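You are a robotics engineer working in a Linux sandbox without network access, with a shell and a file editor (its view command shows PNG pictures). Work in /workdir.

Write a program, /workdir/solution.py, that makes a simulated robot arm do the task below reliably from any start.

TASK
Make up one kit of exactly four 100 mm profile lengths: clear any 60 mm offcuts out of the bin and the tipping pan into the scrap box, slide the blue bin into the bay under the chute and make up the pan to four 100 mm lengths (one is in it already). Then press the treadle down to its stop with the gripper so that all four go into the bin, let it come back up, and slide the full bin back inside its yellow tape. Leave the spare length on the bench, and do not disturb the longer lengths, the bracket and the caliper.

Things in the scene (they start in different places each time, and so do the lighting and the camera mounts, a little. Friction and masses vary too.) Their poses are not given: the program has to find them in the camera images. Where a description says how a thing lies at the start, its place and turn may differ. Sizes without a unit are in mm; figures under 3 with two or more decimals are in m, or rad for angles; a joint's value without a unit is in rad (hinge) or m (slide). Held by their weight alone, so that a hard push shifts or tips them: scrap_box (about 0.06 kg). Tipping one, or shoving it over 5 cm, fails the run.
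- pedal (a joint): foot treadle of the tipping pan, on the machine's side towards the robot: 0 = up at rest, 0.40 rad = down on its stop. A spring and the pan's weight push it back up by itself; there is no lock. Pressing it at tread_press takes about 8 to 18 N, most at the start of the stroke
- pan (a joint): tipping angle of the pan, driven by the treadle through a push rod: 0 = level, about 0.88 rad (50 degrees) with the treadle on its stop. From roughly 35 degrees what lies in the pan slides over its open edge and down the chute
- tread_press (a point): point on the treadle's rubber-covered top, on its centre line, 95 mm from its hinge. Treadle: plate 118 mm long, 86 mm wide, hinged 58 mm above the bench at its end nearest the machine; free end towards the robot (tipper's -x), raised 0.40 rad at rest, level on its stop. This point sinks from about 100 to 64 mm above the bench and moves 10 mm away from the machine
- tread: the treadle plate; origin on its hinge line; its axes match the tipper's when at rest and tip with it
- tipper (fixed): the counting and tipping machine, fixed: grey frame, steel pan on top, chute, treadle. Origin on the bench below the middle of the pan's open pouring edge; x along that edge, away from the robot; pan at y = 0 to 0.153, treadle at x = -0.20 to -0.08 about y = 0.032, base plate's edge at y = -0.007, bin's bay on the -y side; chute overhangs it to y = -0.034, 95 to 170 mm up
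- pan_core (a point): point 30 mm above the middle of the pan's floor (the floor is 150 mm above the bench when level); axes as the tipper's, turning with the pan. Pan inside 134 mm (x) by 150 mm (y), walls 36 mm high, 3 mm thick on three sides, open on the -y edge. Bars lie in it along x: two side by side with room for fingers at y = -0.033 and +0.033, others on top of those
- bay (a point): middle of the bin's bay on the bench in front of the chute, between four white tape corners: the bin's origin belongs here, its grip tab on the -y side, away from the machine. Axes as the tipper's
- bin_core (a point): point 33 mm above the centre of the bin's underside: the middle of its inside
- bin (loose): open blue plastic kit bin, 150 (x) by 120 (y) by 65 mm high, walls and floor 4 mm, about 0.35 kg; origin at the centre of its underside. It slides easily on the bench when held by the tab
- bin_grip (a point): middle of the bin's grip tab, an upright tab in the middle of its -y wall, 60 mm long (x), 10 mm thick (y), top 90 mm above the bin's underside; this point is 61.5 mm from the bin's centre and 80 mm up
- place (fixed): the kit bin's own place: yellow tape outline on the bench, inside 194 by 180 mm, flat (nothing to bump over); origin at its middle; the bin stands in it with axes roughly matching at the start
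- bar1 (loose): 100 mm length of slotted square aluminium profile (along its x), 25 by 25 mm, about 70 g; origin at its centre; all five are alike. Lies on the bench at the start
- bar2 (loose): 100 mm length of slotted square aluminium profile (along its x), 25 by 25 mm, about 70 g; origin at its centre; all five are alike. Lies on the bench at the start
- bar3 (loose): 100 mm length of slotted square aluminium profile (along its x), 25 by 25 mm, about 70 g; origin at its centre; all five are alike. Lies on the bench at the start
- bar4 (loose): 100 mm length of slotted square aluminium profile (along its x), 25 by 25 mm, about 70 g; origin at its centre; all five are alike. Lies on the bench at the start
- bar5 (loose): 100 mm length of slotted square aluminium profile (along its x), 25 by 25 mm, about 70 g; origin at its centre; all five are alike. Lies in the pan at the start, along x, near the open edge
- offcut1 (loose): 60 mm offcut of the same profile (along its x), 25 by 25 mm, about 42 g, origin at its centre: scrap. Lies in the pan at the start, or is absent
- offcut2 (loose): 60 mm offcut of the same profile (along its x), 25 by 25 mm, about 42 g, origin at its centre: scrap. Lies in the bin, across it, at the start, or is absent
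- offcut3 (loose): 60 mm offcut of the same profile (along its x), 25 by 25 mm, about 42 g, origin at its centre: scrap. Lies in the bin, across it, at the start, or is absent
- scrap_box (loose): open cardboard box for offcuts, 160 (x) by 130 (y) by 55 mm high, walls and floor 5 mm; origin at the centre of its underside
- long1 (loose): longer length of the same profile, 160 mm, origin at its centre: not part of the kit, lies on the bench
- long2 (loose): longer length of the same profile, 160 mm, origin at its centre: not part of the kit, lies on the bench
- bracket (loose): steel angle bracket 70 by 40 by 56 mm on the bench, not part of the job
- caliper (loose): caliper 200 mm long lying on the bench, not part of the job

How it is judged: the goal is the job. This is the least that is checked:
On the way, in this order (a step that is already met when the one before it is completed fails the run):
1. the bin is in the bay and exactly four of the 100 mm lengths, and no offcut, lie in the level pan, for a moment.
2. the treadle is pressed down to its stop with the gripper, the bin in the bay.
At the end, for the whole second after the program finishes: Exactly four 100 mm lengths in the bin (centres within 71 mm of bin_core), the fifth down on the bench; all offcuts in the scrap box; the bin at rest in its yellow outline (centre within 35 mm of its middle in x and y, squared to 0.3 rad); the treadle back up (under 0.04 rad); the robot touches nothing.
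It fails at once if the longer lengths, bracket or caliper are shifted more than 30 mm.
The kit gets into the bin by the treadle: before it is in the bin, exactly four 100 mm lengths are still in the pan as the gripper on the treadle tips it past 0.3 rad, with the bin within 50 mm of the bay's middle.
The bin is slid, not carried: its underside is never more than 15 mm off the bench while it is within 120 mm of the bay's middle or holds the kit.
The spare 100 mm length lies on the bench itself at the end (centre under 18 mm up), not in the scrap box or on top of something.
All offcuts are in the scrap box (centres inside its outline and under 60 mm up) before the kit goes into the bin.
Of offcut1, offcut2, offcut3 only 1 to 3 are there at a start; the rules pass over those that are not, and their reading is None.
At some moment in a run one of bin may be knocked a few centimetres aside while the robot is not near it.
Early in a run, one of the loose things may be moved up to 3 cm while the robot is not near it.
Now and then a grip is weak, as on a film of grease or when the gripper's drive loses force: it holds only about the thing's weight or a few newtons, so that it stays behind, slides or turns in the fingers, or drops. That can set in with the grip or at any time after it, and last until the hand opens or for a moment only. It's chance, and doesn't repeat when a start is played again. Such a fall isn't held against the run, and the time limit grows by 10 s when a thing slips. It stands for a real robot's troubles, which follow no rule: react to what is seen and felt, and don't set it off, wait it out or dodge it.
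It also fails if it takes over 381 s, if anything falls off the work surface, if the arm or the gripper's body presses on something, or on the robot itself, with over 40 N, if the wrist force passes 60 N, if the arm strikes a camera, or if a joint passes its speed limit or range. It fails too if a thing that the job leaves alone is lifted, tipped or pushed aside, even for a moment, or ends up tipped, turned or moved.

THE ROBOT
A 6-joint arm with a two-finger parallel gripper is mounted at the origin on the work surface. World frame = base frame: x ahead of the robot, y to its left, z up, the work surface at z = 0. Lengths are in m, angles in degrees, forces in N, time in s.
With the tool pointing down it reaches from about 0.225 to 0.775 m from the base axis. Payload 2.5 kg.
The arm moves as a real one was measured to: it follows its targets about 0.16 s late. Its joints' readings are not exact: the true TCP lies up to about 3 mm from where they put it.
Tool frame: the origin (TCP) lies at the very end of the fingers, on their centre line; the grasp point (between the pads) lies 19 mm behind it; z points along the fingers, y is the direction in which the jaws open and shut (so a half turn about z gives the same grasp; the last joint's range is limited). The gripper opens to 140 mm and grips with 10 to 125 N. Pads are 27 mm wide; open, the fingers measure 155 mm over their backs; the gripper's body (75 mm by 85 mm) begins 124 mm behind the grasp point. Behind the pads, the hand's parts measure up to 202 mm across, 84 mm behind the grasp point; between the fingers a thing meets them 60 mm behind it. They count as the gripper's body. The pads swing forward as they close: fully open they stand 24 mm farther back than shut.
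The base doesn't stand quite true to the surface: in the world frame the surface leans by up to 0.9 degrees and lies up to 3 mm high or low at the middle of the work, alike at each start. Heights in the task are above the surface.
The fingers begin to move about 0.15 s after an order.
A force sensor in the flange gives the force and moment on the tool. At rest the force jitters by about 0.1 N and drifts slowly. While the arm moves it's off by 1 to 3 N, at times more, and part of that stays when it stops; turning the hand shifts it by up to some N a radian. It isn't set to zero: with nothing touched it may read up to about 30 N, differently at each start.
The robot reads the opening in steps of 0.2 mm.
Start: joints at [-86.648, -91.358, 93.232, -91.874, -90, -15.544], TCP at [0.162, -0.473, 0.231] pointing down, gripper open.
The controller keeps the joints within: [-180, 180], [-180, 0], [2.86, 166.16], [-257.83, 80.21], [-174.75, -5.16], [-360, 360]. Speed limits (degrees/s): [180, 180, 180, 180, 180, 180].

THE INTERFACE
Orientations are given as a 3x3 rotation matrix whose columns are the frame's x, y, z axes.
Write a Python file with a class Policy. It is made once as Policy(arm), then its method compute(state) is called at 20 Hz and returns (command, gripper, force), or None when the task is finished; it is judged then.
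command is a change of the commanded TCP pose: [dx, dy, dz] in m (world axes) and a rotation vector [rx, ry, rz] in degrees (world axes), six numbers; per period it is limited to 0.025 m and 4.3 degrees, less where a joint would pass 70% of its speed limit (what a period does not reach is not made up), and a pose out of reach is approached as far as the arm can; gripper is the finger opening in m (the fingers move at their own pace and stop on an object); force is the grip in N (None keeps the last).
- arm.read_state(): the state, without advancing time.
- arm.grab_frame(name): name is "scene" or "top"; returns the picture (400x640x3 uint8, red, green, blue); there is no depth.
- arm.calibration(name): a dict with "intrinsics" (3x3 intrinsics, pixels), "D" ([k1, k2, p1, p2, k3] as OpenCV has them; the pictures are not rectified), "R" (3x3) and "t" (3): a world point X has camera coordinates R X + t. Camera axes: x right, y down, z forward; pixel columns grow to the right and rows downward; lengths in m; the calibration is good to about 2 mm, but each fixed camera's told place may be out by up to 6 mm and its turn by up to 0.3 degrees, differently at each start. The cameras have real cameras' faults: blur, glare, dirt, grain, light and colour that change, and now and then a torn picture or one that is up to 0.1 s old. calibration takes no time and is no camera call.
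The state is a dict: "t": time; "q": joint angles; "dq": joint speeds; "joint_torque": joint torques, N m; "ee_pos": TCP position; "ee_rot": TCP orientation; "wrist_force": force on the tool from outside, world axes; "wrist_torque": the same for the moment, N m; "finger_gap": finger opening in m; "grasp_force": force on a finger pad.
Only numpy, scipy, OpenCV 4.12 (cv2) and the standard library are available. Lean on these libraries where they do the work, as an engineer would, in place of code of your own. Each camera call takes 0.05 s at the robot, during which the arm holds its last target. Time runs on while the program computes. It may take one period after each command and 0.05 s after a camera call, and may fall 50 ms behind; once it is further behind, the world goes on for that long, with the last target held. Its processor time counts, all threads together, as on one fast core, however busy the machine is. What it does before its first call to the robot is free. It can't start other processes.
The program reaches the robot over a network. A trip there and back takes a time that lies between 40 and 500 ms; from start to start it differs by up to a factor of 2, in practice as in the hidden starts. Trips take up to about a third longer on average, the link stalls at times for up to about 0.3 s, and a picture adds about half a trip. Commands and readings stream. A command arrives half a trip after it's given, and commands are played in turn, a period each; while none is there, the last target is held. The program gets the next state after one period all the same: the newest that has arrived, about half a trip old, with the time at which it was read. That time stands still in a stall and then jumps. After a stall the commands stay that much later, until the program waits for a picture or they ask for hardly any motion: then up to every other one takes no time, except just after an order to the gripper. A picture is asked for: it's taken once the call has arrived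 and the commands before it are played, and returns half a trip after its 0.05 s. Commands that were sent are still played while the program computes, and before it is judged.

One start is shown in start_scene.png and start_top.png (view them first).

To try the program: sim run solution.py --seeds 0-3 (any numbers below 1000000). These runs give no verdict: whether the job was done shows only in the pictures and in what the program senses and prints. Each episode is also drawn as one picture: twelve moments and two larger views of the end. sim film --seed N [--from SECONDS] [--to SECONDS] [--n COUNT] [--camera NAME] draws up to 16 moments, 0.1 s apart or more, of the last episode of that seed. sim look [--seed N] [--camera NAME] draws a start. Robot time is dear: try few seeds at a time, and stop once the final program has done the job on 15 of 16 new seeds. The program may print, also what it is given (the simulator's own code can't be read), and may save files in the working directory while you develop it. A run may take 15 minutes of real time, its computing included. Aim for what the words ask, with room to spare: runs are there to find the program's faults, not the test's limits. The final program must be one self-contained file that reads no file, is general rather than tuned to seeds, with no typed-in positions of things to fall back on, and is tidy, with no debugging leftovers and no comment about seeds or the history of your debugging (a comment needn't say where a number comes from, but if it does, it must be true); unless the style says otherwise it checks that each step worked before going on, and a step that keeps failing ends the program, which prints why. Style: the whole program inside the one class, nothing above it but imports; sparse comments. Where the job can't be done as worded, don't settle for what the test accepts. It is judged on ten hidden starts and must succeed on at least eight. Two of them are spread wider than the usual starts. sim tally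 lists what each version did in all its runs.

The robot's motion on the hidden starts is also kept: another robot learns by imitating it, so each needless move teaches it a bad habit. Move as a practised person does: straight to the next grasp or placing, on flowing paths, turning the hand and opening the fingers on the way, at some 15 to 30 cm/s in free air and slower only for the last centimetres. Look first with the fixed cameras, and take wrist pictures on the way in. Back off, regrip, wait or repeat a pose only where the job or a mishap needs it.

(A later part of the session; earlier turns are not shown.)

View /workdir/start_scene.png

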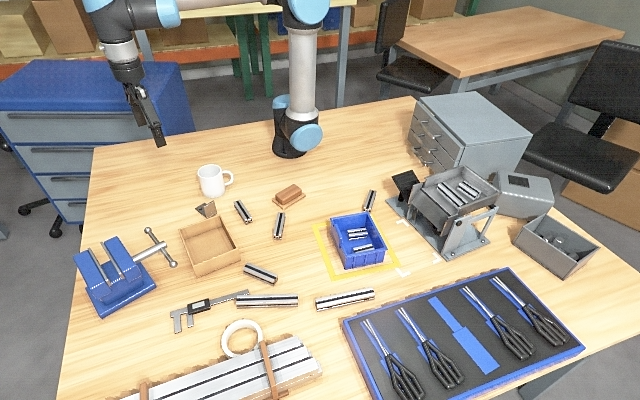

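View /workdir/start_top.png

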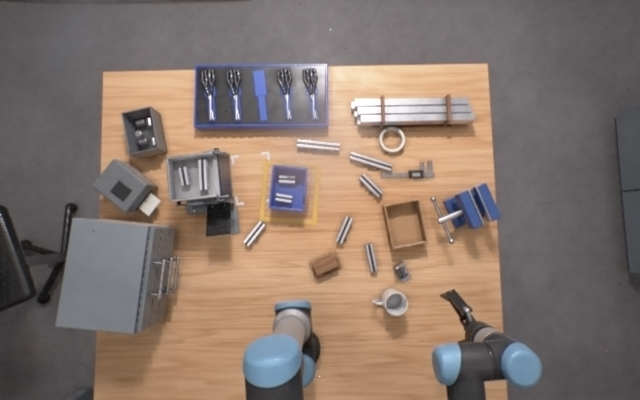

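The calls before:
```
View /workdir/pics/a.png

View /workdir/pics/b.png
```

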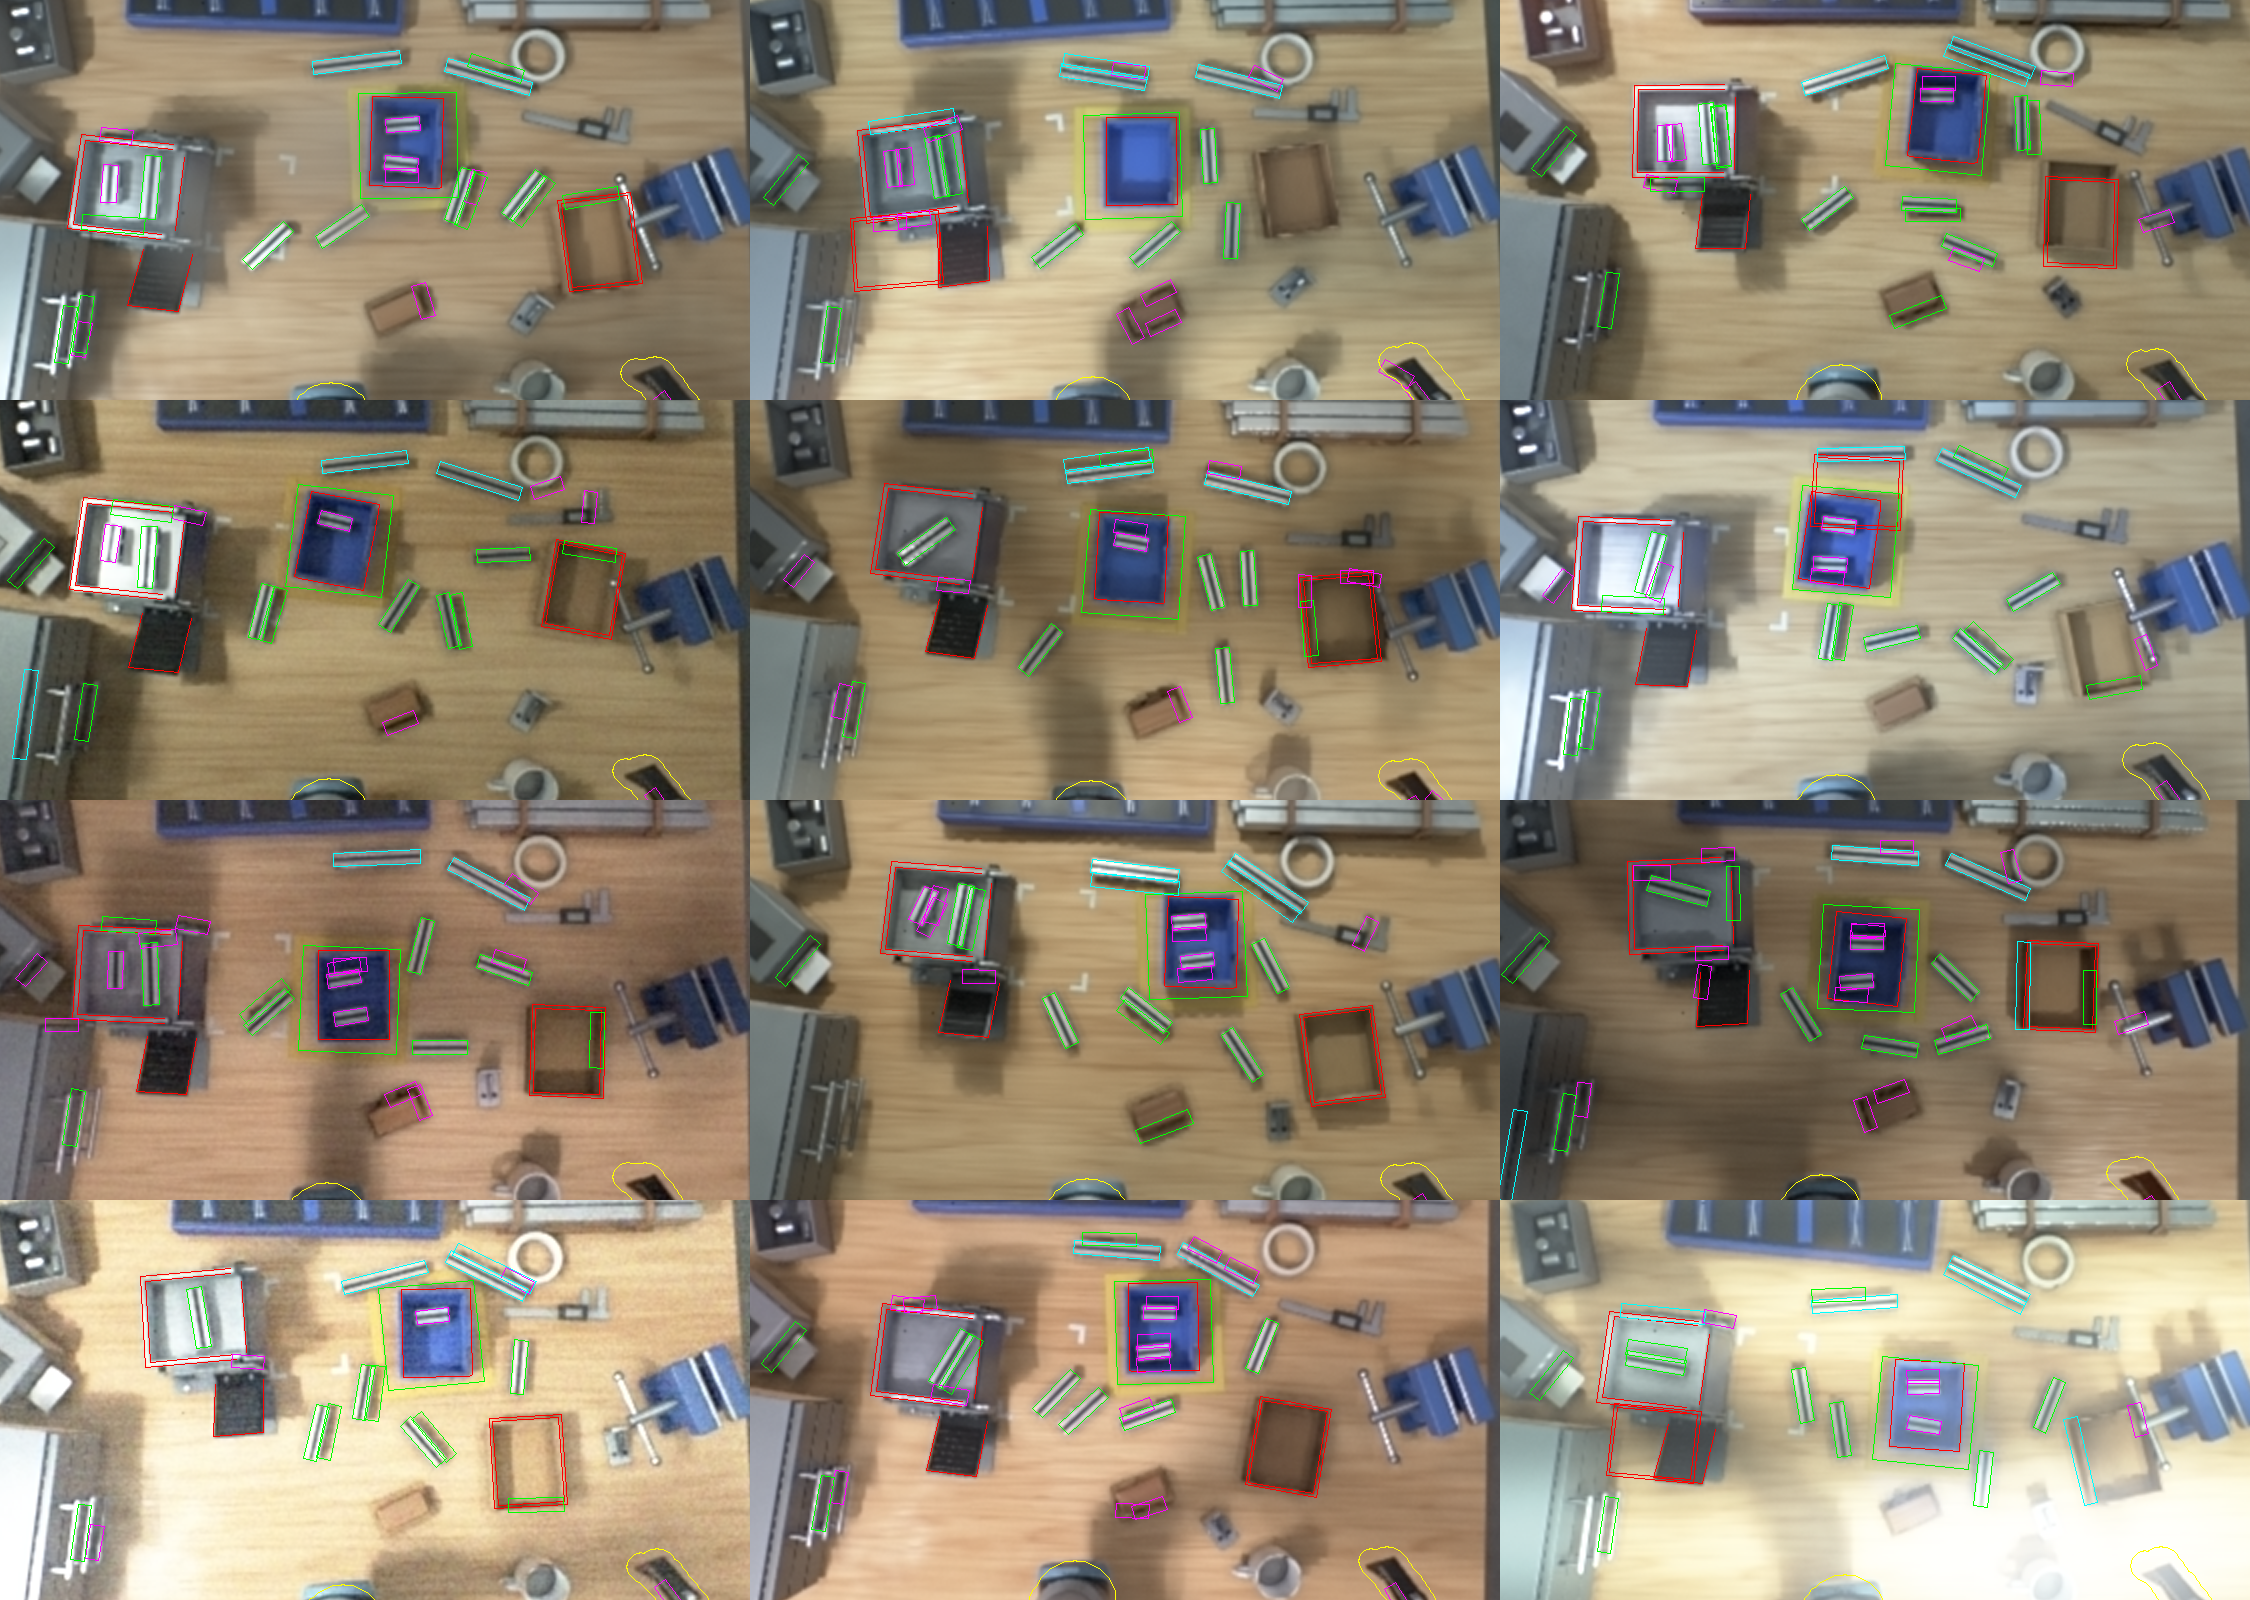

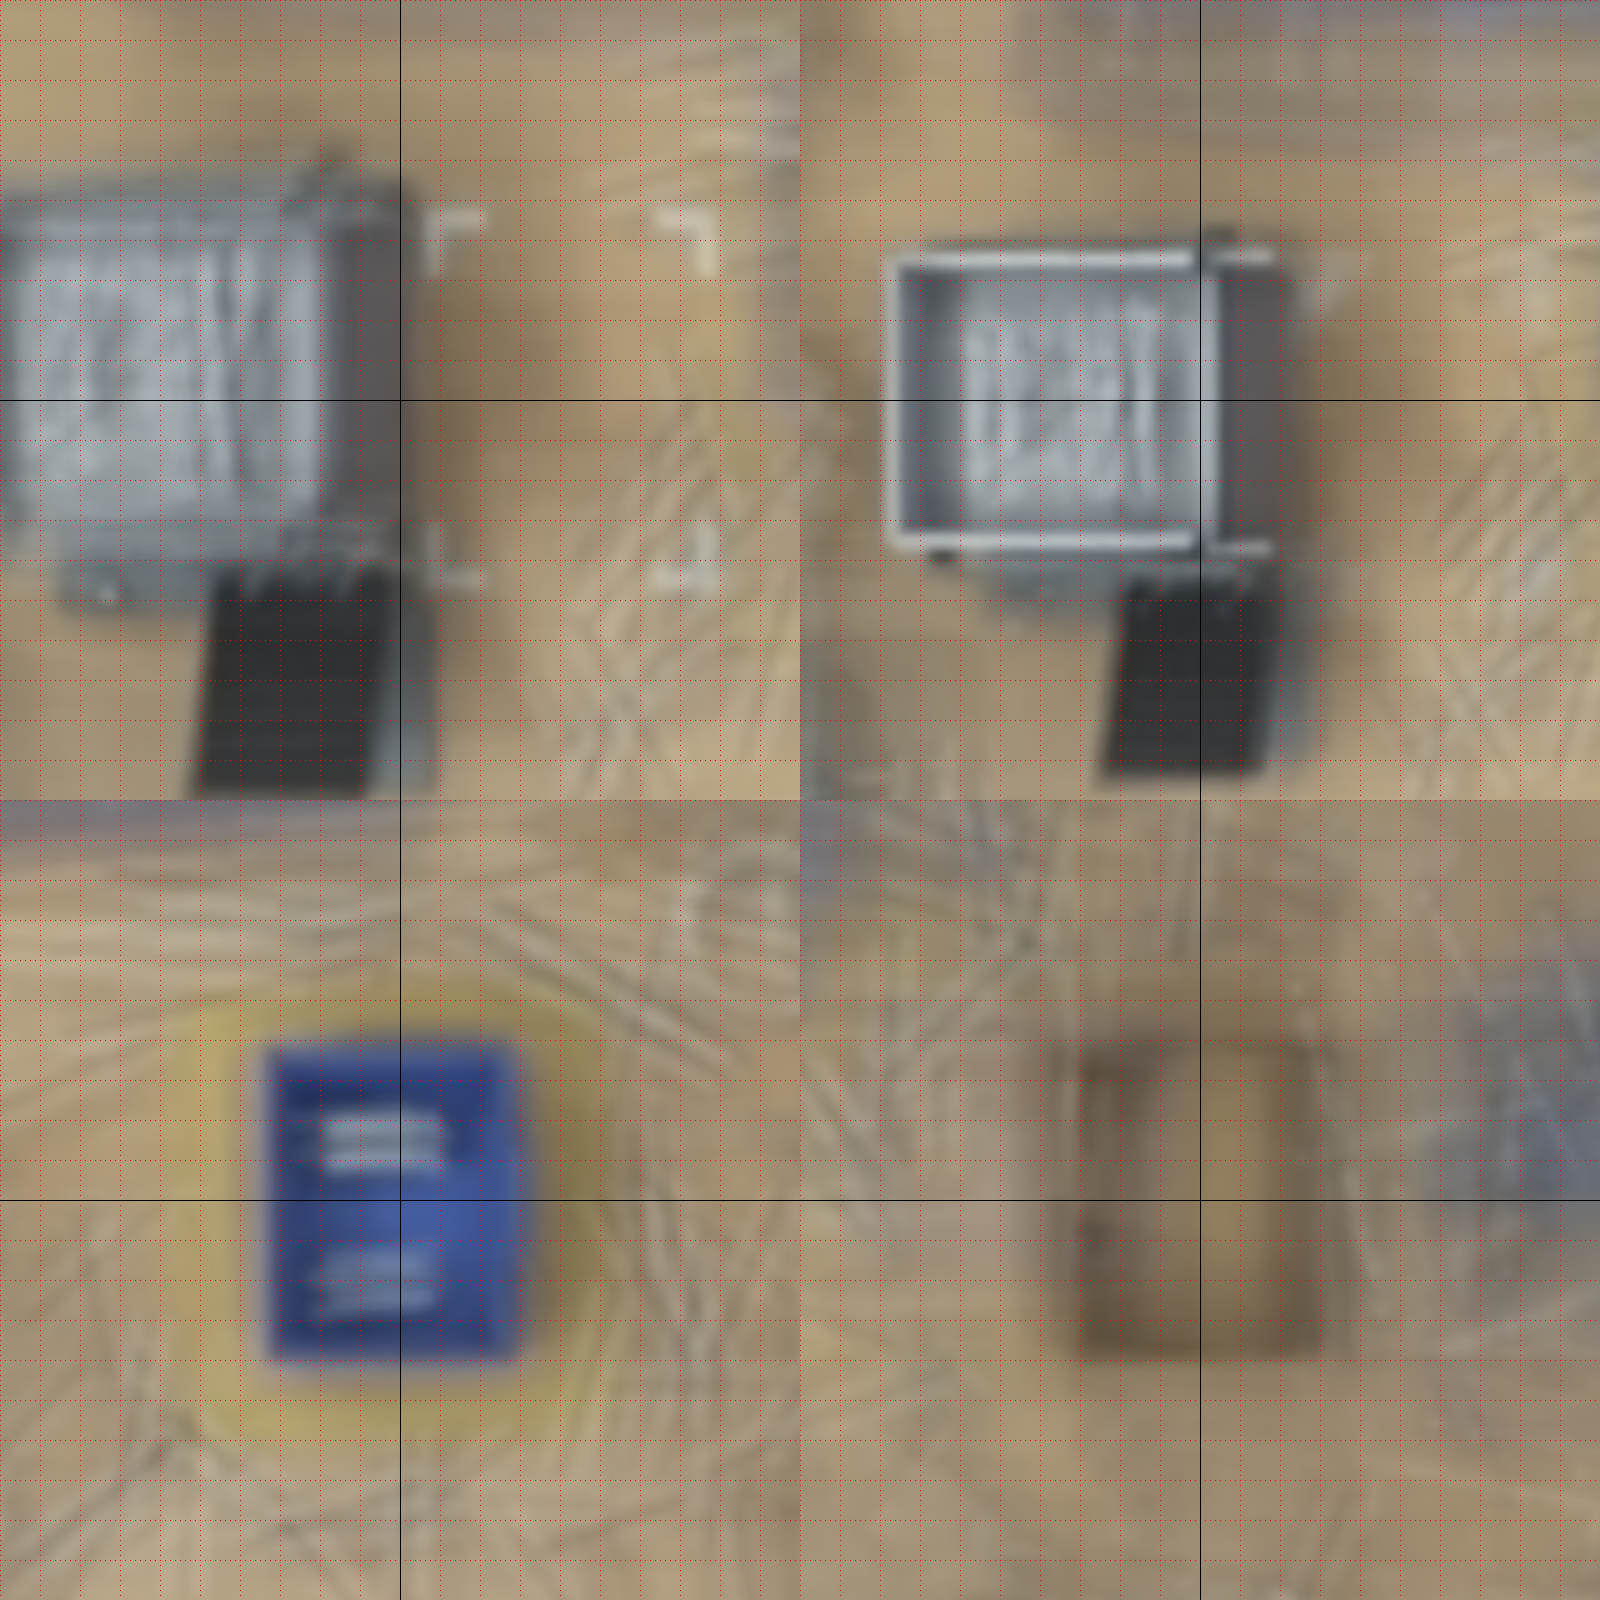

